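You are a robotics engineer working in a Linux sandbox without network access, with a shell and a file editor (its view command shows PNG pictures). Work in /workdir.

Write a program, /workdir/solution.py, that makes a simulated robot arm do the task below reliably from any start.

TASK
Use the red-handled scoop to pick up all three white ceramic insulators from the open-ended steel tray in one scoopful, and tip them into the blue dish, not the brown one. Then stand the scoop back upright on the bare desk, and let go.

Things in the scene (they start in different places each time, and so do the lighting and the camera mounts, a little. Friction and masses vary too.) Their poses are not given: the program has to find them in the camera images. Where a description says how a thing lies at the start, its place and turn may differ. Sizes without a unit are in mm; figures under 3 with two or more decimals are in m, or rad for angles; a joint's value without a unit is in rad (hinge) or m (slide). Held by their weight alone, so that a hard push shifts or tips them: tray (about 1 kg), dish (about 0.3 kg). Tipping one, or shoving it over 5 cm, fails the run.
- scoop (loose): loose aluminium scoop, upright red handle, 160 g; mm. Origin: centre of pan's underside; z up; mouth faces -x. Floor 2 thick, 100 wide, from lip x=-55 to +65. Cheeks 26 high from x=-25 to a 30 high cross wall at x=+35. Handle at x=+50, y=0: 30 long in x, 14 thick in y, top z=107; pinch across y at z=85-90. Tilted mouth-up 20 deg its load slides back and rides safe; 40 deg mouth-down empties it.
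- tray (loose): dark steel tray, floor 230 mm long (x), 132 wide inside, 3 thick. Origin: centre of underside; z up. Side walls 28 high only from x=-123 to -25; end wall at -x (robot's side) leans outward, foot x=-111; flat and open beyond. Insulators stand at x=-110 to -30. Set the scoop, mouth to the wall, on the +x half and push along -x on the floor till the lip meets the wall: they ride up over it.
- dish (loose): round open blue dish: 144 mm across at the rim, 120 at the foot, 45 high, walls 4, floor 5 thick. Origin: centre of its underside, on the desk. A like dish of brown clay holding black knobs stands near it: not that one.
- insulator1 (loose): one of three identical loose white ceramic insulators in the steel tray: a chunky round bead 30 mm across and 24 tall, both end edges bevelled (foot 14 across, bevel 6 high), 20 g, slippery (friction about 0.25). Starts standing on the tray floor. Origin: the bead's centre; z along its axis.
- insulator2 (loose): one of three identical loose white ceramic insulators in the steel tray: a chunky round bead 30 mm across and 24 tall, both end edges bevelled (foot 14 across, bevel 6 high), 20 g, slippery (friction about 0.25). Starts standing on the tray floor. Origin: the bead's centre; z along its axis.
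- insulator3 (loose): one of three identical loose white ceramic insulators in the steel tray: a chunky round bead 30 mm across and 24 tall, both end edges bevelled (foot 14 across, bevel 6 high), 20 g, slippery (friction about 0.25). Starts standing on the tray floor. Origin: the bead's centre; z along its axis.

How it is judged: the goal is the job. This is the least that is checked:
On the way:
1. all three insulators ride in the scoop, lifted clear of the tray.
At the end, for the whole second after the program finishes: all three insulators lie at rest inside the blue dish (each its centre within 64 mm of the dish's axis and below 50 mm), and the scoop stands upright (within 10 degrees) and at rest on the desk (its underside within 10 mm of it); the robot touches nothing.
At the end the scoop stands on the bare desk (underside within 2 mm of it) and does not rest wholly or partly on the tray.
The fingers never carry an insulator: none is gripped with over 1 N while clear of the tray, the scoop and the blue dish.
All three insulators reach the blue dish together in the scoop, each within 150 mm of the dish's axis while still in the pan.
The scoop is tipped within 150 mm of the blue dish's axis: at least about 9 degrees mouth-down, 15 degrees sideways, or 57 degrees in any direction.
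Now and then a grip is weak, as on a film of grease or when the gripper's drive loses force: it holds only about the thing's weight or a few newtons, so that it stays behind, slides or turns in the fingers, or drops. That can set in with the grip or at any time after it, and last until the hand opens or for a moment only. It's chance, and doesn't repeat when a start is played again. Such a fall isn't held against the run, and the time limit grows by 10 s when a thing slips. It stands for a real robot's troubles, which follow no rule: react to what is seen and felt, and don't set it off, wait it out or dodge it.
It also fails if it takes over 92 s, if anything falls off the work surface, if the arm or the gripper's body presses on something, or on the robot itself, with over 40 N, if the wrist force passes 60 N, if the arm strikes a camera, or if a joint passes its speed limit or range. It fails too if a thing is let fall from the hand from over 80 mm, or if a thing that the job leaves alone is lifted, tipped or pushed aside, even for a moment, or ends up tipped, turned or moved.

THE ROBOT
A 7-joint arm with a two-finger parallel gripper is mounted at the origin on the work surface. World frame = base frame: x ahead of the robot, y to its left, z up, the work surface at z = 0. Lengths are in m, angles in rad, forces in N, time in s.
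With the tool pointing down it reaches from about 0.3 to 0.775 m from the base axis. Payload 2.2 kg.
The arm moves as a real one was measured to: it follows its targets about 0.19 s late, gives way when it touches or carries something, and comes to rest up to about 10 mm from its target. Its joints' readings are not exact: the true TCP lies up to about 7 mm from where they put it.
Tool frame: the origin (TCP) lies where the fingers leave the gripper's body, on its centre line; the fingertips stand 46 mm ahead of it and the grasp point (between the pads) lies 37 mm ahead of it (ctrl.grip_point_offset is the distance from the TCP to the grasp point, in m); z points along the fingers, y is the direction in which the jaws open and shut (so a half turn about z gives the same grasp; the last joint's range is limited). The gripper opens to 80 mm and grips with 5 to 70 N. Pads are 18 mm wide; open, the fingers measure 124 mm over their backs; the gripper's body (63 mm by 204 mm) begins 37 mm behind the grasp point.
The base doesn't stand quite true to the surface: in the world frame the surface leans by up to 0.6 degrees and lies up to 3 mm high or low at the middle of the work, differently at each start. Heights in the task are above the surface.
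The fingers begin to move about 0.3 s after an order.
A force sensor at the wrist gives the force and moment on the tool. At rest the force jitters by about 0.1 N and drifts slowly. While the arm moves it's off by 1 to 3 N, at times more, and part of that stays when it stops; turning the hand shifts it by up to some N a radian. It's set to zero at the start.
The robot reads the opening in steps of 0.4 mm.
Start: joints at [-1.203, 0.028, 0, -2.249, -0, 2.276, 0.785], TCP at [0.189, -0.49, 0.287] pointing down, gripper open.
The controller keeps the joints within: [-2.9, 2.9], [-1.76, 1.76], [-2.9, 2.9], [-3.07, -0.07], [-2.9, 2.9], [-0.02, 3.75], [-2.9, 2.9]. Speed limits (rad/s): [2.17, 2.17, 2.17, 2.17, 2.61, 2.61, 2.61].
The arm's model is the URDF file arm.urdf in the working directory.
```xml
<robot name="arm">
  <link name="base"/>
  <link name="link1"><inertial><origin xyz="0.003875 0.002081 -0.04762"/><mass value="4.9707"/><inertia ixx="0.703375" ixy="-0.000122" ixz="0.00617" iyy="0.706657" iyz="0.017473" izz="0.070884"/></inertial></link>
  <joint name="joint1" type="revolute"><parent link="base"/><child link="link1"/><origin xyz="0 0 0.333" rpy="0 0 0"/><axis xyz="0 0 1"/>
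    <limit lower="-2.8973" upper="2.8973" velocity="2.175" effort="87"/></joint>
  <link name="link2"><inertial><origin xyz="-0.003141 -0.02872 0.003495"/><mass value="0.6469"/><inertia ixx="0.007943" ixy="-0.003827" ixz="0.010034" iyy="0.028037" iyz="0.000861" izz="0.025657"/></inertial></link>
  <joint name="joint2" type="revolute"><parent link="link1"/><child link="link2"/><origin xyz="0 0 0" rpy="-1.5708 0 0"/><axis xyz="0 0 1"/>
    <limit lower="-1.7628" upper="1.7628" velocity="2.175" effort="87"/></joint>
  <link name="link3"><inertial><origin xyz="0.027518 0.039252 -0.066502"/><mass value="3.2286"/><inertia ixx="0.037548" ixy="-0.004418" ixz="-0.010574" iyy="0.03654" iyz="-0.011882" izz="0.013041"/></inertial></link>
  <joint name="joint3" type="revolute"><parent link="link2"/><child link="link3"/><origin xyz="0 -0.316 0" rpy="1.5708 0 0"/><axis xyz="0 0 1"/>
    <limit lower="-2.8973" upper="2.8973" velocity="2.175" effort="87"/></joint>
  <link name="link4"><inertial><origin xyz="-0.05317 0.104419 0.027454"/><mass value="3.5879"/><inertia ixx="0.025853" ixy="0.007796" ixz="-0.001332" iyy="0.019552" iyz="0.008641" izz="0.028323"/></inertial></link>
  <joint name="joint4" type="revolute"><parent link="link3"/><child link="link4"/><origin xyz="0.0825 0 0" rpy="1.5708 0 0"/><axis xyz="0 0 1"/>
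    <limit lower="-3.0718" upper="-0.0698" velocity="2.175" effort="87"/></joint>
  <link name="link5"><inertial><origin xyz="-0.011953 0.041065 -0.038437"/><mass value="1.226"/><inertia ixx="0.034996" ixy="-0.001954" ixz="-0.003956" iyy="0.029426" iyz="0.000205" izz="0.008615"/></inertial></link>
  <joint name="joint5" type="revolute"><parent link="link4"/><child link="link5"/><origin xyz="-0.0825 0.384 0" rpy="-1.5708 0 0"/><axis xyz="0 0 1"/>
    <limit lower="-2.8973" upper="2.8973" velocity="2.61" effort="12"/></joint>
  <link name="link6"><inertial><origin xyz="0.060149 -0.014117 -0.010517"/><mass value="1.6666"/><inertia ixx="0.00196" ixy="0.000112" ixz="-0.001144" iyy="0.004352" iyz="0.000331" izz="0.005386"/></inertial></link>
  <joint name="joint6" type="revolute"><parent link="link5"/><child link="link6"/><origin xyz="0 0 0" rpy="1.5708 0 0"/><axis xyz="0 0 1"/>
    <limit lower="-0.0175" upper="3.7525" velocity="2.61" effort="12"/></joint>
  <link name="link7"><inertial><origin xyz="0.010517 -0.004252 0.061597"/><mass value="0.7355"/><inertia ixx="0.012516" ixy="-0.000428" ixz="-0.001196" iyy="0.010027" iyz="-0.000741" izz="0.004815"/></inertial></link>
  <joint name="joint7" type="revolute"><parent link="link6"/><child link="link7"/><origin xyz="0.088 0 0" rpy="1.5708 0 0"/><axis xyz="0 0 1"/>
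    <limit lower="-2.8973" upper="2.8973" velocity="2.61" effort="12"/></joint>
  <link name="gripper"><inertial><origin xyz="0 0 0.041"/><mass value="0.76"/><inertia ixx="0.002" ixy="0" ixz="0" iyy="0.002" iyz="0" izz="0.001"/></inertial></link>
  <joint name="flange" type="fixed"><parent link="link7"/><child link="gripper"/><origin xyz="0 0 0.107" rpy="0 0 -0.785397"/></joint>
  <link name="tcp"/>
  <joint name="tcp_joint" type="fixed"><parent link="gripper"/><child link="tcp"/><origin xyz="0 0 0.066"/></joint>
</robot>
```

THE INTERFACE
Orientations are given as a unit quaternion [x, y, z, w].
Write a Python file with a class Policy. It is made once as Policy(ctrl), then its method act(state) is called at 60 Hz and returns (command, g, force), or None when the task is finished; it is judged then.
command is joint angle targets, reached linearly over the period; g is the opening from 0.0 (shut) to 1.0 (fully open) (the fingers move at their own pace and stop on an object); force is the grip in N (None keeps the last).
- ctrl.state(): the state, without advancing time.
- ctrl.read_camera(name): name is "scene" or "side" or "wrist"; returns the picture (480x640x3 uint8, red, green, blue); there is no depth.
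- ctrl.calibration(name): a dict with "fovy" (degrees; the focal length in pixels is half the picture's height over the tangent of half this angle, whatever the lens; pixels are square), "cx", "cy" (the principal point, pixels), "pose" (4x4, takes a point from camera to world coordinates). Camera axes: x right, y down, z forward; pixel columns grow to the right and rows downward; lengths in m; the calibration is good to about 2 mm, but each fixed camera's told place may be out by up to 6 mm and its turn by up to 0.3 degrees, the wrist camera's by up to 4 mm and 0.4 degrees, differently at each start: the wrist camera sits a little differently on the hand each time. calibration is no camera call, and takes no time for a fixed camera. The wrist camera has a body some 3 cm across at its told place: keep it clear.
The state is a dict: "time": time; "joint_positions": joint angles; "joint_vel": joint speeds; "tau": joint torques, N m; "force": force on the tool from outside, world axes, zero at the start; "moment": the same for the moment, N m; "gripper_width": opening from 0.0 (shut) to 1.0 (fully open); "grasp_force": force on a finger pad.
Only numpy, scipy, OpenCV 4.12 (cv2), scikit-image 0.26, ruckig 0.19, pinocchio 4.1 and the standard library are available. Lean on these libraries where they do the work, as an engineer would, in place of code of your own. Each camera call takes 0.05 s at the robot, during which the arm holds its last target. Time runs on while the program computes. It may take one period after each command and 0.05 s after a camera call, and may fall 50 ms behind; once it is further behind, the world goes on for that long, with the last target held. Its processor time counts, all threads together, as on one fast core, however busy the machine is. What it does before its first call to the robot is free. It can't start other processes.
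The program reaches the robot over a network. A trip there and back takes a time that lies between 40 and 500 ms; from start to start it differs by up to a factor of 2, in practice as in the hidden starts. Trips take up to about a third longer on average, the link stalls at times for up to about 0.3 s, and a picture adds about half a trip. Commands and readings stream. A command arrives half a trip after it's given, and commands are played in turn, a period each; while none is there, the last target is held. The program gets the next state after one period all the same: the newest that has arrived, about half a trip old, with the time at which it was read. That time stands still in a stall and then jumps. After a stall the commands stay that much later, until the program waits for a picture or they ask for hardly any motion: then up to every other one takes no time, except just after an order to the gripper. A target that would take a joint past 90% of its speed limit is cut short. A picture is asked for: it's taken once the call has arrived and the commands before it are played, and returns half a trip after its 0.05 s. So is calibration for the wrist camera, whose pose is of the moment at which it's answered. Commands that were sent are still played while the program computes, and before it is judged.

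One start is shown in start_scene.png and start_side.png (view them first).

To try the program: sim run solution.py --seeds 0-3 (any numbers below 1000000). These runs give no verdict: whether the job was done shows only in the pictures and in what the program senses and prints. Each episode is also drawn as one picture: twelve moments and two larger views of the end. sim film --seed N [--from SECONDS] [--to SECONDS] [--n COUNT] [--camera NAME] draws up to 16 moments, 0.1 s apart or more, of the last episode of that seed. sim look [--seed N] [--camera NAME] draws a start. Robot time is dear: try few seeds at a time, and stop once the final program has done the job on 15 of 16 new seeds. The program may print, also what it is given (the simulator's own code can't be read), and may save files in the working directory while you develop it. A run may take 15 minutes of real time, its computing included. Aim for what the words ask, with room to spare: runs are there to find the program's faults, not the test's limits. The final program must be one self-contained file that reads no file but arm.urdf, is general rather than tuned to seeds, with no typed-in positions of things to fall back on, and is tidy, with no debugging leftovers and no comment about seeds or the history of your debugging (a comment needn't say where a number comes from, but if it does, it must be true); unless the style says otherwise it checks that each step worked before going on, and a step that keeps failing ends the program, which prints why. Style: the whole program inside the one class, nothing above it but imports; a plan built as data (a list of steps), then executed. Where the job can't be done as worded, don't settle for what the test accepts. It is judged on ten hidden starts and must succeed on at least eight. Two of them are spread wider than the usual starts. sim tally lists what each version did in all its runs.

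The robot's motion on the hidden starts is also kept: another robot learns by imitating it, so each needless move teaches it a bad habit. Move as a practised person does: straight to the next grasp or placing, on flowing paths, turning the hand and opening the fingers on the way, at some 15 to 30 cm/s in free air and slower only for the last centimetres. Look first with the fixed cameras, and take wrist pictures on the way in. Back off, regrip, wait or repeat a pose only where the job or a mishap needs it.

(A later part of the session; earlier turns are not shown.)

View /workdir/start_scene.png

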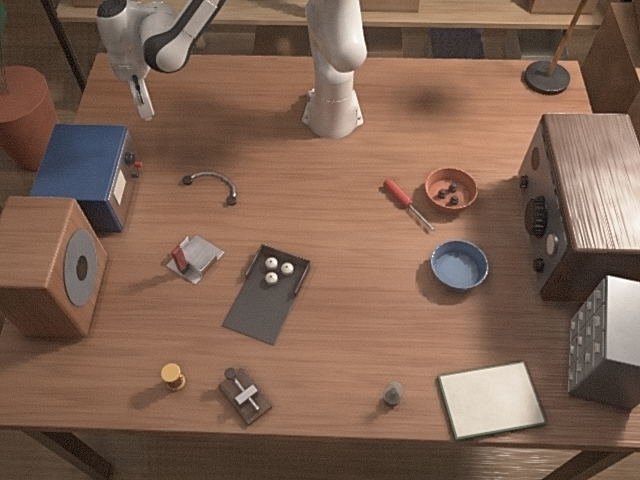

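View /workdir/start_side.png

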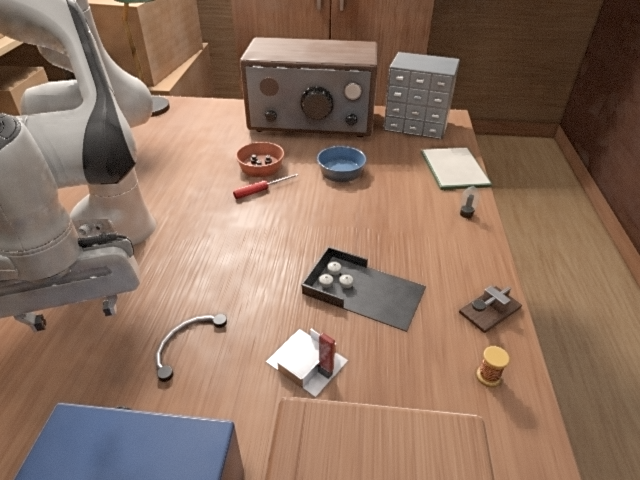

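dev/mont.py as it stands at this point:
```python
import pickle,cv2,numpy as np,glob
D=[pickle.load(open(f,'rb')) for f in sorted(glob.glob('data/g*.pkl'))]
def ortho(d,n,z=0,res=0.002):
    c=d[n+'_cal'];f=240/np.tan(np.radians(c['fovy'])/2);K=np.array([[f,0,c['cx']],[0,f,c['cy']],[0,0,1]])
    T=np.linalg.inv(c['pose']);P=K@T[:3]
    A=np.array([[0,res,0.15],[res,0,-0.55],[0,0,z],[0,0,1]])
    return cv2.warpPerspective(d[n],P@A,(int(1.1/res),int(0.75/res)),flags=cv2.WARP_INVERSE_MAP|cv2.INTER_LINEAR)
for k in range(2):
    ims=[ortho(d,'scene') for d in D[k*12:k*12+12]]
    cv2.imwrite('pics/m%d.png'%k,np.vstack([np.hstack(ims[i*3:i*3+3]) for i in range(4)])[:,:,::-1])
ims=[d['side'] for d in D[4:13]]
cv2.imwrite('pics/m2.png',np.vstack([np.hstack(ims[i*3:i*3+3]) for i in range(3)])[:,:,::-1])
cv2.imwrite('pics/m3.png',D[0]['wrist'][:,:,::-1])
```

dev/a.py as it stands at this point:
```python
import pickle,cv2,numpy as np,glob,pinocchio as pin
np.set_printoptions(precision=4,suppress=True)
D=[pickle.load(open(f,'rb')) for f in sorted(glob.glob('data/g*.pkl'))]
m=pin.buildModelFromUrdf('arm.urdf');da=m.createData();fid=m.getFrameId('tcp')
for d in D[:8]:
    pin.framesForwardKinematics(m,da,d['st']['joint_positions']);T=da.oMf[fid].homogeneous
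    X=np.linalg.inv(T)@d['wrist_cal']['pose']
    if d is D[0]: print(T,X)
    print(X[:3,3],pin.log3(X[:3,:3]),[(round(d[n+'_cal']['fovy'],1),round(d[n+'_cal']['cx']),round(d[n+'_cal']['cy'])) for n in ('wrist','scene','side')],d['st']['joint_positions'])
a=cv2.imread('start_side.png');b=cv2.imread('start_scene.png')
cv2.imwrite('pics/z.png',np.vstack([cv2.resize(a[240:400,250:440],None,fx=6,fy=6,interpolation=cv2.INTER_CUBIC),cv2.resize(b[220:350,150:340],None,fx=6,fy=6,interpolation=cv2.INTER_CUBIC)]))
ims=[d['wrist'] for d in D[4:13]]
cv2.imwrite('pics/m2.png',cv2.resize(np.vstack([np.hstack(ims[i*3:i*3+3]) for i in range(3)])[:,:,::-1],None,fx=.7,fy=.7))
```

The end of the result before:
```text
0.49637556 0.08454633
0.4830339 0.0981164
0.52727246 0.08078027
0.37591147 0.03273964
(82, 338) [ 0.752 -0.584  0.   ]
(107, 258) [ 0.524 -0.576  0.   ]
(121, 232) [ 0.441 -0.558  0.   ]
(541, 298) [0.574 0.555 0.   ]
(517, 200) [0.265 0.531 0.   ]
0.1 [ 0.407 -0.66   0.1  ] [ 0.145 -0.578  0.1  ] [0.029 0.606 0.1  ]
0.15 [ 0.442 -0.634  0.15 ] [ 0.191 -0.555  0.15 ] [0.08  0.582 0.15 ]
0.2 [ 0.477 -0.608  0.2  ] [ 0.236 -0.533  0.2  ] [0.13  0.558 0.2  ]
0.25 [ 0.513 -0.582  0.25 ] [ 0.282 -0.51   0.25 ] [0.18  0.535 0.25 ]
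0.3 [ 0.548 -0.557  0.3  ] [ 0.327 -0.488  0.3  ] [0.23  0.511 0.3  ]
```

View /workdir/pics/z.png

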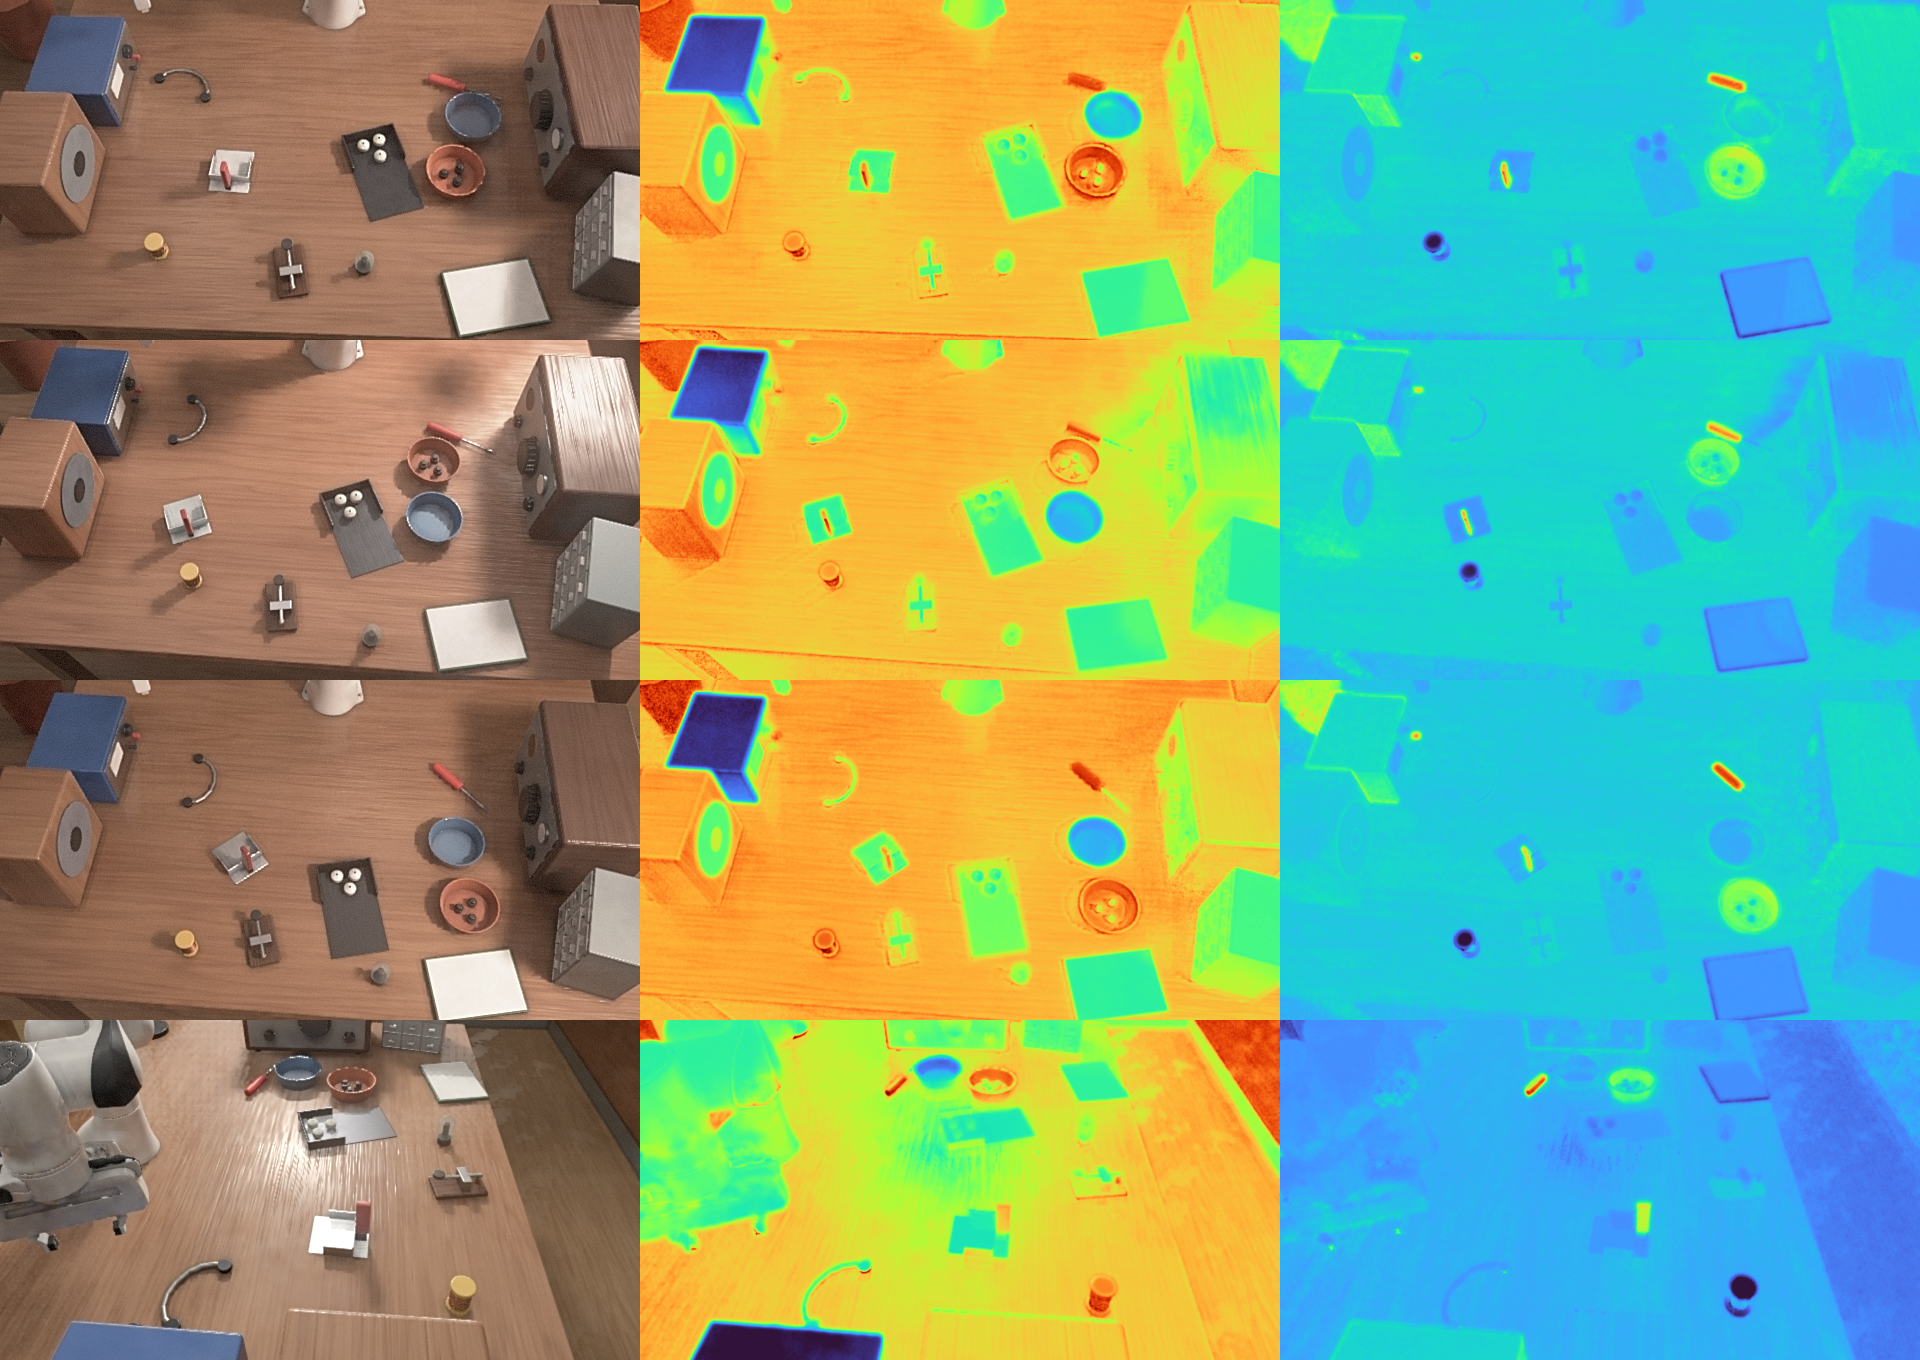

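```bash
cd /workdir; cat > dev/vis.py <<'E'
import itertools
from types import SimpleNamespace
import cv2
import numpy as np
from scipy.spatial.transform import Rotation

class V:
    @staticmethod
    def box(x, y, z):
        return np.array(list(itertools.product(x, y, z))) / 1000
    @staticmethod
    def grid(x, y, z):
        return np.array(list(itertools.product(x, y, z))) / 1000
    @staticmethod
    def ring(r, z, n=24):
        a = np.linspace(0, 2*np.pi, n, endpoint=False)
        return np.c_[r*np.cos(a), r*np.sin(a), np.full(n, z)] / 1000
    @staticmethod
    def frame(p):
        T = np.eye(4); T[:3,3] = p[:3]
        T[:3,:3] = Rotation.from_euler('ZY', p[3:5]).as_matrix()
        return T
    @staticmethod
    def apply(T, pts):
        return pts @ T[:3,:3].T + T[:3,3]
    def make_view(self, image, cal, pose):
        f = image.shape[0]/2/np.tan(np.radians(cal['fovy'])/2)
        K = np.array([[f,0,cal['cx']],[0,f,cal['cy']],[0,0,1]])
        r,g,b = cv2.split(cv2.log(cv2.GaussianBlur(image.astype(np.float32),(0,0),0.7)+8))
        return SimpleNamespace(image=image,P=K@np.linalg.inv(pose)[:3], warm=r-b, red=r-2*g+b, light=(r+g+b)/3)
    @staticmethod
    def project(view, pts):
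        h = pts @ view.P[:,:3].T + view.P[:,3]
        return h[...,:2]/h[...,2:]
    @staticmethod
    def on_plane(view, uv, z):
        H = np.c_[view.P[:,:2], view.P[:,2]*z+view.P[:,3]]
        h = np.linalg.solve(H, [uv[0],uv[1],1])
        return np.array([h[0]/h[2],h[1]/h[2],z])
    @staticmethod
    def sample(feature, uv):
        return cv2.remap(feature, uv.astype(np.float32), None, cv2.INTER_LINEAR, borderMode=cv2.BORDER_REPLICATE)
    def blobs(self, view, mask, z, area):
        n,_,st,c = cv2.connectedComponentsWithStats(mask.astype(np.uint8))
        pts=[self.on_plane(view,c[i],z) for i in range(1,n) if area[0]<=st[i,4]<=area[1]]
        return [p for p in pts if 0.15<np.hypot(*p[:2])<0.9 and p[0]>0]
    def search(self, view, seeds, anchor, yaws, shifts, terms):
        c = np.array([(s[0]+dx,s[1]+dy,a) for s in seeds for dx in shifts for dy in shifts for a in yaws])
        turn = np.exp(1j*c[:,2:]); origin = c[:,:1]+1j*c[:,1:2]-anchor*turn
        score=0
        for feat,pts,w in terms:
            xy = origin+turn*(pts[:,0]+1j*pts[:,1])
            world=np.stack([xy.real,xy.imag,np.broadcast_to(pts[:,2],xy.shape)],-1)
            score=score+w*self.sample(feat,self.project(view,world)).mean(1)
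        k=np.argmax(score)
        return np.array([origin[k,0].real,origin[k,0].imag,0,c[k,2],0]),score[k]
    def outline(self, view, T, solid, covers, spacing):
        def hull(pts):
            uv=self.project(view,pts)
            i=cv2.convexHull(uv.astype(np.float32),returnPoints=False)[:,0]
            d=np.roll(uv[i],-1,0)-uv[i]; L=np.linalg.norm(d,axis=1)+1e-9
            return i,uv[i],np.c_[d[:,1],-d[:,0]]/L[:,None],L
        i,_,nor,L=hull(self.apply(T,solid))
        n=np.ceil(np.minimum(L,800)/spacing).astype(int); e=np.repeat(np.arange(len(i)),n)
        t=np.concatenate([(np.arange(k)+.5)/k for k in n])[:,None]
        pts=solid[i[e]]*(1-t)+solid[np.roll(i,-1)[e]]*t
        uv=self.project(view,self.apply(T,pts))
        keep=np.all((uv>3)&(uv<[636,476]),1)
        for c in covers:
            _,corner,cn,_=hull(c)
            keep&=(uv@cn.T-np.sum(corner*cn,1)).max(1)>spacing/2
        return pts[keep],nor[e][keep]
    def fit(self, view, pose, parts, sigma, reaches, base=np.eye(4), covers=()):
        pose=np.array(pose,float); start=pose.copy(); sigma=np.array(sigma)
        for reach in reaches:
            T=base@self.frame(pose); P=[];N=[];Dd=[];W=[]
            for solid,feat,own in parts:
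                pts,nor=self.outline(view,T,solid,[self.apply(T,c) for c in own]+list(covers),view.spacing)
                if not len(pts): continue
                uv=self.project(view,self.apply(T,pts))
                steps=np.arange(-reach-1,reach+1.01,0.5)
                prof=self.sample(feat,uv[:,None]+steps[:,None]*nor[:,None])
                rise=prof[:,4:]-prof[:,:-4]; steps=steps[2:-2]
                k=np.argmax(rise*(1-0.4*(steps/reach)**2),1)
                P.append(pts);N.append(nor);Dd.append(np.sum(uv*nor,1)+steps[k]);W.append(np.clip(rise[np.arange(len(k)),k]/0.1-0.3,0,1))
            P,N,Dd,W=map(np.concatenate,(P,N,Dd,W))
            res=lambda p: np.sum(self.project(view,self.apply(base@self.frame(p),P))*N,1)-Dd
            r0=res(pose); J=np.array([(res(pose+1e-5*e)-r0)/1e-5 for e in np.eye(5)]).T
            d=np.zeros(5)
            for scale in np.geomspace(reach,max(reach/5,0.7),5):
                r=r0+J@d; w=W/(1+(r/scale)**2)**2/ (4*scale**2)
                d=-np.linalg.solve(J.T@(J*w[:,None])+np.diag(sigma**-2.),J.T@(w*r0)+(pose-start)/sigma**2)
            pose+=d
        r=r0+J@d
        self.dbg=(self.project(view,self.apply(base@self.frame(pose),P)),N,r,W)
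        return pose,np.mean((np.abs(r)<1.5)&(W>0.3))
    def survey(self, view):
        b=self.box; g=self.grid
        view.spacing=3
        desk=(slice(150,400,4),slice(150,500,4))
        warm=np.median(view.warm[desk]); red0=np.median(view.red[desk]); light=np.median(view.light[desk])
        grey=np.clip((warm-0.1-view.warm)/0.2,0,1); red=np.clip((view.red-red0-0.1)/0.2,0,1); blue=np.clip((warm-0.55-view.warm)/0.15,0,1)
        out={};self.dd=[]
        seeds=self.blobs(view,red>0.7,0.065,(15,600))
        floor=np.r_[g((-48,-35),(-42,-20,0,20,42),(2,)),g((-15,5,20),(-30,30),(2,)),g((58,),(-42,-25,25,42),(2,))]
        around=np.r_[g((-65,75),(-45,-20,20,45),(0,)),g((-48,-35,45,58),(-60,60),(0,))]
        p,s=self.search(view,seeds,0.05,np.radians(np.arange(-180,180,6)),(-.008,-.004,0,.004,.008),[(grey,floor,1),(grey,around,-1),(red,g((42,58),(0,),(35,55,75,95)),1)])
        handle=b((35,65),(-7,7),(24,107)); pan=b((-25,36),(-50,50),(0,28))
        p2,q=self.fit(view,p,[(b((-55,65),(-50,50),(2,)),view.warm,[handle,pan]),(handle,-view.red,[])],(.02,.02,1e-4,.2,1e-4),(4,3,2))
        out['scoop']=(p2,s,q,p2-p);self.dd.append(self.dbg)
        spot=cv2.GaussianBlur(view.light,(0,0),2.5)-cv2.GaussianBlur(view.light,(0,0),7)
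        peak=(spot==cv2.dilate(spot,np.ones((9,9))))&(spot>0.2)&(grey>0.5)
        beads=np.array(self.blobs(view,peak,0.02,(1,4)))
        near=np.linalg.norm(beads[:,None]-beads,axis=2)<0.085
        seeds=np.unique([beads[n].mean(0) for n in near if n.sum()>=3],axis=0)
        dark=grey*np.clip((light+0.4-view.light)/0.3,0,1)
        floor=g((-15,25,65,105),(-60,0,60),(3,)); around=np.r_[g((-10,30,70,105),(-80,80),(0,)),g((125,),(-55,-20,20,55),(0,))]
        p,s=self.search(view,seeds,-0.072,np.radians(np.arange(-180,180,5)),np.arange(-.016,.017,.008),[(dark,floor,1),(dark,around,-1)])
        p2,q=self.fit(view,p,[(b((-115,115),(-69,69),(3,)),view.warm,[b((-123,-25),(-70,70),(0,31))])],(.02,.02,1e-4,.2,1e-4),(5,3,2))
        out['tray']=(p2,s,q,p2-p,len(seeds));self.dd.append(self.dbg)
        loc=self.apply(np.linalg.inv(self.frame(p2)),beads); out['beads']=loc[(abs(loc[:,0])<.12)&(abs(loc[:,1])<.06),:2].ravel()
        seeds=self.blobs(view,blue>0.5,0.03,(500,5000))
        p,s=self.search(view,seeds,0,[0],(-.005,0,.005),[(blue,self.ring(55,45),1),(blue,self.ring(100,30),-1)])
        p2,q=self.fit(view,p,[(np.r_[self.ring(72,45),self.ring(60,0)],view.warm,[])],(.02,.02,1e-4,1e-4,1e-4),(5,3,2))
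        out['dish']=(p2,s,q,p2-p);self.dd.append(self.dbg)
        return out
if __name__=='__main__':
    import pickle,glob,time
    np.set_printoptions(precision=3,suppress=True,linewidth=200)
    v=V();ims=[]
    for f in sorted(glob.glob('data/g*.pkl')):
        d=pickle.load(open(f,'rb'));t=time.process_time()
        view=v.make_view(d['scene'],d['scene_cal'],d['scene_cal']['pose'])
        o=v.survey(view)
        print(f[-7:-4],'%.3f'%(time.process_time()-t),*[(k,o[k][0][[0,1,3]],round(float(o[k][1]),2),round(float(o[k][2]),2)) for k in ('scoop','tray','dish')],o['beads'])
        im=cv2.resize(d['scene'],None,fx=3,fy=3,interpolation=cv2.INTER_CUBIC)
        row=[]
        for uv,N,r,W in v.dd:
            for p in uv: cv2.circle(im,tuple(np.round(p*3+1).astype(int)),1,(0,255,0),-1)
        for uv,N,r,W in v.dd:
            row.append(cv2.getRectSubPix(im,(260,260),tuple(uv.mean(0)*3)))
        ims.append(np.hstack(row))
    cv2.imwrite('pics/z.png',np.vstack([np.hstack(ims[i*2:i*2+2]) for i in range(6)])[...,::-1])
E
python dev/vis.py | sed 's/array//g'
```

View /workdir/pics/z.png

```text
000 0.170 ('scoop', ([ 0.482, -0.417, -0.561]), 1.98, 1.0) ('tray', ([0.515, 0.145, 0.189]), 1.0, 0.88) ('dish', ([0.326, 0.365, 0.   ]), 1.0, 0.97) [-0.085 -0.02  -0.083  0.021 -0.041  0.002]
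001 0.546 ('scoop', ([ 0.596, -0.305, -0.034]), 1.95, 1.0) ('tray', ([ 0.658,  0.117, -0.185]), 1.0, 1.0) ('dish', ([0.548, 0.306, 0.   ]), 1.0, 1.0) [-0.089 -0.022 -0.087  0.024 -0.042  0.006]
002 0.116 ('scoop', ([ 0.52 , -0.389,  0.283]), 2.0, 0.98) ('tray', ([ 0.512, -0.011, -0.319]), 1.0, 1.0) ('dish', ([0.357, 0.292, 0.   ]), 1.0, 0.92) [-0.084 -0.027 -0.085  0.024 -0.047  0.005]
003 0.174 ('scoop', ([ 0.421, -0.189,  0.63 ]), 1.92, 1.0) ('tray', ([0.638, 0.036, 0.103]), 1.0, 1.0) ('dish', ([0.379, 0.33 , 0.   ]), 1.0, 1.0) [-0.089  0.027 -0.088 -0.024 -0.049 -0.001]
004 0.119 ('scoop', ([ 0.433, -0.215, -0.236]), 1.85, 1.0) ('tray', ([ 0.654, -0.04 , -0.164]), 1.0, 1.0) ('dish', ([0.566, 0.396, 0.   ]), 0.93, 1.0) [-0.085 -0.022 -0.089  0.027 -0.044  0.014]
005 0.147 ('scoop', ([ 0.518, -0.188,  0.018]), 2.0, 1.0) ('tray', ([ 0.613, -0.051, -0.19 ]), 1.0, 0.98) ('dish', ([ 0.369,  0.312, -0.   ]), 1.0, 1.0) [-0.089 -0.015 -0.085  0.029 -0.044  0.003]
006 0.109 ('scoop', ([ 0.456, -0.247, -0.256]), 1.86, 0.92) ('tray', ([ 0.583, -0.103, -0.247]), 1.0, 1.0) ('dish', ([0.507, 0.367, 0.   ]), 0.87, 0.97) [-0.089 -0.027 -0.095  0.027 -0.053 -0.008]
Traceback (most recent call last):
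  File "/workdir/dev/vis.py", line 134, in <module>
    o=v.survey(view)
  File "/workdir/dev/vis.py", line 123, in survey
    p,s=self.search(view,seeds,0,[0],(-.005,0,.005),[(blue,self.ring(55,45),1),(blue,self.ring(100,30),-1)])
        ~~~~~~~~~~~^^^^^^^^^^^^^^^^^^^^^^^^^^^^^^^^^^^^^^^^^^^^^^^^^^^^^^^^^^^^^^^^^^^^^^^^^^^^^^^^^^^^^^^^^
  File "/workdir/dev/vis.py", line 49, in search
    turn = np.exp(1j*c[:,2:]); origin = c[:,:1]+1j*c[:,1:2]-anchor*turn
                     ~^^^^^^
IndexError: too many indices for array: array is 1-dimensional, but 2 were indexed
```

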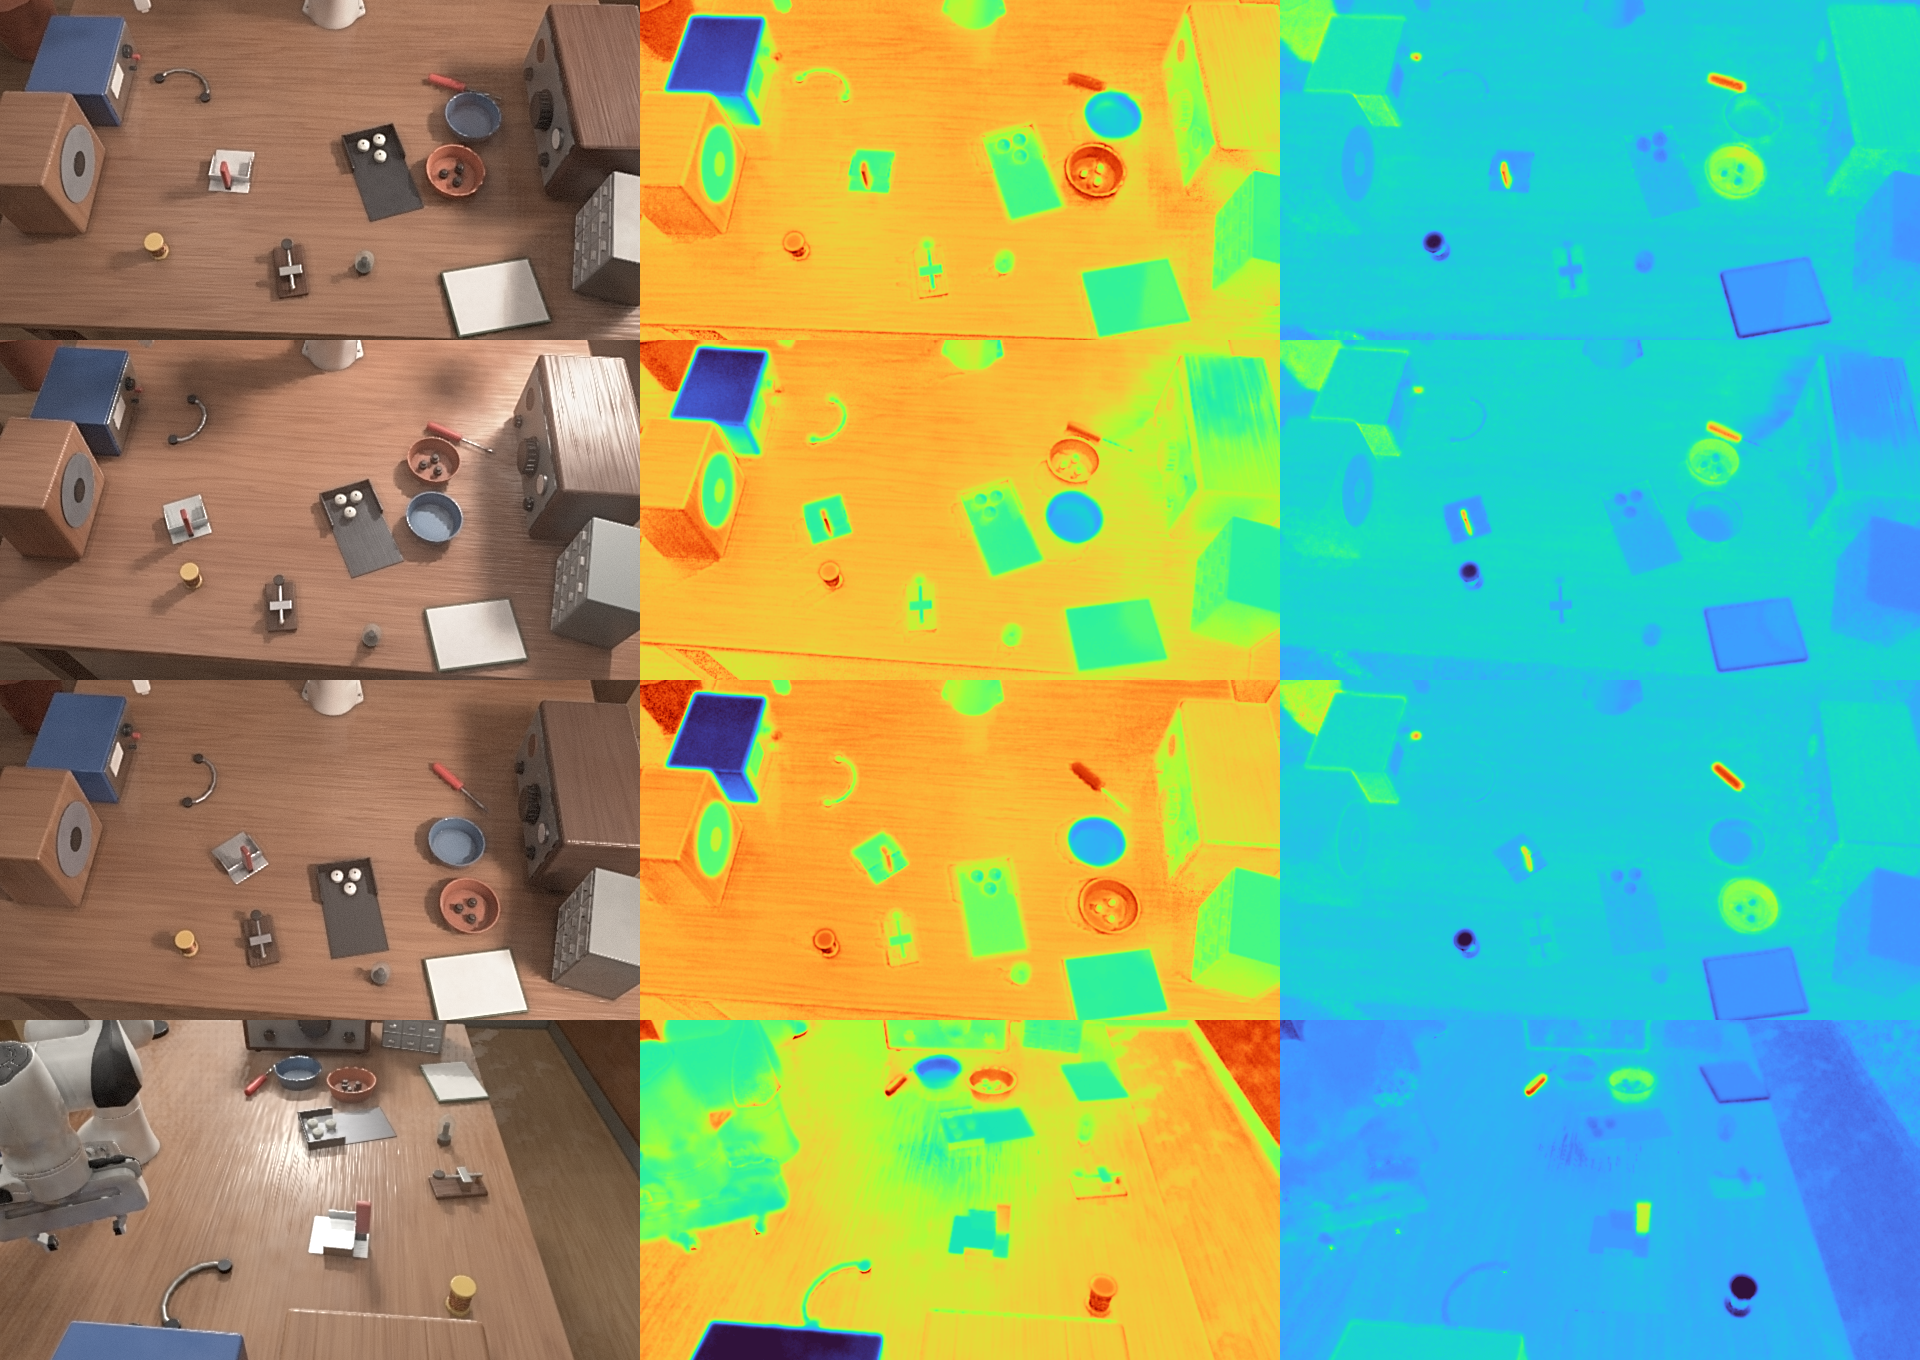

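```bash
cd /workdir; sed -i 's/blue=np.clip((warm-0.55-view.warm)\/0.15,0,1)/blue=np.clip((0.03-view.warm)\/0.15,0,1)/; s/v=V();ims=\[\]/v=V();ims=[];cv2.setNumThreads(1)/; s/out\[.dish.\]=(p2,s,q,p2-p);/out["dish"]=(p2,s,q,p2-p);print(round(warm,2),np.percentile(self.sample(view.warm,self.project(view,self.apply(self.frame(p2),self.ring(45,45)))[None]),[10,50,90]),end=" ");/' dev/vis.py; python dev/vis.py | sed 's/array//g'
```

View /workdir/pics/z.png

```text
0.57 [-0.265 -0.223 -0.167] 000 0.218 ('scoop', ([ 0.482, -0.417, -0.561]), 1.98, 1.0) ('tray', ([0.515, 0.145, 0.189]), 1.0, 0.88) ('dish', ([0.326, 0.365, 0.   ]), 1.0, 0.97) [-0.085 -0.02  -0.083  0.021 -0.041  0.002]
0.59 [-0.346 -0.267 -0.206] 001 0.514 ('scoop', ([ 0.596, -0.305, -0.034]), 1.95, 1.0) ('tray', ([ 0.658,  0.117, -0.185]), 1.0, 1.0) ('dish', ([0.548, 0.306, 0.   ]), 1.0, 1.0) [-0.089 -0.022 -0.087  0.024 -0.042  0.006]
0.5 [-0.346 -0.277 -0.2  ] 002 0.083 ('scoop', ([ 0.52 , -0.389,  0.283]), 2.0, 0.98) ('tray', ([ 0.512, -0.011, -0.319]), 1.0, 1.0) ('dish', ([0.357, 0.292, 0.   ]), 1.0, 0.98) [-0.084 -0.027 -0.085  0.024 -0.047  0.005]
0.56 [-0.337 -0.316 -0.236] 003 0.068 ('scoop', ([ 0.421, -0.189,  0.63 ]), 1.92, 1.0) ('tray', ([0.638, 0.036, 0.103]), 1.0, 1.0) ('dish', ([0.379, 0.331, 0.   ]), 1.0, 1.0) [-0.089  0.027 -0.088 -0.024 -0.049 -0.001]
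0.54 [-0.271 -0.169 -0.125] 004 0.080 ('scoop', ([ 0.433, -0.215, -0.236]), 1.85, 1.0) ('tray', ([ 0.654, -0.04 , -0.164]), 1.0, 1.0) ('dish', ([0.565, 0.395, 0.   ]), 1.0, 1.0) [-0.085 -0.022 -0.089  0.027 -0.044  0.014]
0.52 [-0.398 -0.351 -0.283] 005 0.113 ('scoop', ([ 0.518, -0.188,  0.018]), 2.0, 1.0) ('tray', ([ 0.613, -0.051, -0.19 ]), 1.0, 0.98) ('dish', ([ 0.368,  0.312, -0.   ]), 1.0, 1.0) [-0.089 -0.015 -0.085  0.029 -0.044  0.003]
0.57 [-0.182 -0.106 -0.062] 006 0.078 ('scoop', ([ 0.456, -0.247, -0.256]), 1.86, 0.92) ('tray', ([ 0.583, -0.103, -0.247]), 1.0, 1.0) ('dish', ([0.508, 0.367, 0.   ]), 0.92, 0.97) [-0.089 -0.027 -0.095  0.027 -0.053 -0.008]
0.5 [-0.145 -0.074  0.009] 007 0.089 ('scoop', ([ 0.542, -0.242, -0.037]), 1.99, 1.0) ('tray', ([0.543, 0.138, 0.305]), 1.0, 1.0) ('dish', ([0.38 , 0.376, 0.   ]), 0.8, 0.97) [-0.088  0.024 -0.084 -0.021 -0.041  0.011]
0.51 [-0.231 -0.198 -0.143] 008 0.086 ('scoop', ([ 0.534, -0.374,  0.194]), 1.99, 1.0) ('tray', ([ 0.544, -0.027, -0.101]), 0.98, 1.0) ('dish', ([0.643, 0.309, 0.   ]), 1.0, 1.0) [-0.089 -0.025 -0.088  0.021 -0.047  0.002]
0.55 [-0.368 -0.276 -0.229] 009 0.151 ('scoop', ([ 0.426, -0.405,  0.193]), 1.98, 0.97) ('tray', ([ 0.598, -0.001,  0.061]), 1.0, 0.75) ('dish', ([0.567, 0.351, 0.   ]), 1.0, 0.99) [-0.089 -0.021 -0.088  0.028 -0.044  0.009]
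0.55 [-0.242 -0.169 -0.133] 010 0.111 ('scoop', ([ 0.615, -0.314, -0.232]), 1.82, 0.98) ('tray', ([ 0.599, -0.13 , -0.017]), 1.0, 1.0) ('dish', ([0.585, 0.375, 0.   ]), 1.0, 1.0) [-0.09  -0.016 -0.087  0.029 -0.048  0.011]
0.58 [-0.377 -0.288 -0.249] 011 0.078 ('scoop', ([ 0.555, -0.298, -0.384]), 1.94, 0.92) ('tray', ([ 0.581, -0.059, -0.549]), 1.0, 1.0) ('dish', ([ 0.412,  0.149, -0.   ]), 1.0, 0.87) [-0.083 -0.021 -0.086  0.021 -0.045  0.001]
0.56 [-0.345 -0.312 -0.249] 012 0.079 ('scoop', ([ 0.391, -0.179, -0.159]), 1.9, 1.0) ('tray', ([ 0.652, -0.087, -0.392]), 1.0, 0.8) ('dish', ([0.557, 0.381, 0.   ]), 1.0, 0.96) [-0.081 -0.016 -0.086  0.026 -0.041  0.019]
0.53 [-0.404 -0.296 -0.277] 013 0.078 ('scoop', ([ 0.489, -0.275, -0.119]), 1.88, 1.0) ('tray', ([ 0.638,  0.142, -0.234]), 1.0, 0.91) ('dish', ([0.614, 0.327, 0.   ]), 1.0, 0.96) [-0.082 -0.019 -0.089  0.025 -0.044 -0.01 ]
0.53 [-0.197 -0.144 -0.116] 014 0.177 ('scoop', ([ 0.565, -0.201,  0.705]), 1.86, 0.97) ('tray', ([0.689, 0.099, 0.235]), 0.99, 0.68) ('dish', ([ 0.499,  0.356, -0.   ]), 0.98, 0.99) [-0.082  0.026 -0.084 -0.022 -0.043  0.006]
0.54 [-0.363 -0.27  -0.239] 015 0.092 ('scoop', ([ 0.619, -0.262, -0.374]), 1.93, 0.95) ('tray', ([0.55 , 0.079, 0.174]), 1.0, 0.96) ('dish', ([0.511, 0.257, 0.   ]), 1.0, 0.88) [-0.085  0.025 -0.086 -0.022 -0.045 -0.01 ]
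0.58 [-0.328 -0.18  -0.125] 016 0.078 ('scoop', ([ 0.564, -0.396, -0.375]), 1.93, 1.0) ('tray', ([0.582, 0.015, 0.361]), 1.0, 0.84) ('dish', ([ 0.666,  0.237, -0.   ]), 1.0, 1.0) [-0.09   0.019 -0.088 -0.025 -0.041 -0.013]
0.47 [-0.412 -0.337 -0.25 ] 017 0.095 ('scoop', ([ 0.562, -0.34 , -0.368]), 1.94, 0.94) ('tray', ([0.572, 0.   , 0.161]), 1.0, 1.0) ('dish', ([0.415, 0.348, 0.   ]), 1.0, 0.99) [-0.09   0.027 -0.086 -0.025 -0.044  0.004]
0.55 [-0.25  -0.199 -0.084] 018 0.123 ('scoop', ([ 0.612, -0.187,  0.033]), 2.0, 1.0) ('tray', ([ 0.66 , -0.024, -0.058]), 1.0, 0.71) ('dish', ([ 0.578,  0.235, -0.   ]), 0.95, 0.91) [-0.082 -0.023 -0.079  0.026 -0.04   0.008]
0.53 [-0.401 -0.326 -0.287] 019 0.138 ('scoop', ([ 0.502, -0.351, -0.713]), 1.99, 1.0) ('tray', ([0.595, 0.015, 0.003]), 1.0, 0.92) ('dish', ([0.397, 0.302, 0.   ]), 1.0, 0.91) [-0.087 -0.018 -0.087  0.026 -0.046 -0.001]
0.49 [-0.418 -0.319 -0.274] 020 0.082 ('scoop', ([ 0.449, -0.297, -0.254]), 1.87, 0.95) ('tray', ([ 0.674, -0.104,  0.217]), 1.0, 1.0) ('dish', ([ 0.568,  0.173, -0.   ]), 1.0, 1.0) [-0.088  0.023 -0.084 -0.021 -0.041 -0.011]
0.56 [-0.382 -0.261 -0.233] 021 0.084 ('scoop', ([ 0.427, -0.418, -0.821]), 1.93, 1.0) ('tray', ([ 0.688,  0.113, -0.303]), 0.99, 1.0) ('dish', ([ 0.458,  0.225, -0.   ]), 1.0, 0.87) [-0.085 -0.021 -0.084  0.021 -0.047 -0.01 ]
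0.48 [-0.148 -0.131 -0.094] 022 0.109 ('scoop', ([ 0.595, -0.341,  0.429]), 2.0, 1.0) ('tray', ([0.598, 0.111, 0.41 ]), 1.0, 1.0) ('dish', ([ 0.565,  0.293, -0.   ]), 0.99, 0.99) [-0.088  0.024 -0.094 -0.019 -0.049 -0.009]
0.53 [-0.242 -0.222 -0.198] 023 0.099 ('scoop', ([ 0.459, -0.185, -0.309]), 1.84, 0.92) ('tray', ([ 0.548,  0.166, -0.017]), 1.0, 1.0) ('dish', ([0.321, 0.326, 0.   ]), 1.0, 1.0) [-0.091  0.022 -0.085 -0.023 -0.047  0.006]
```

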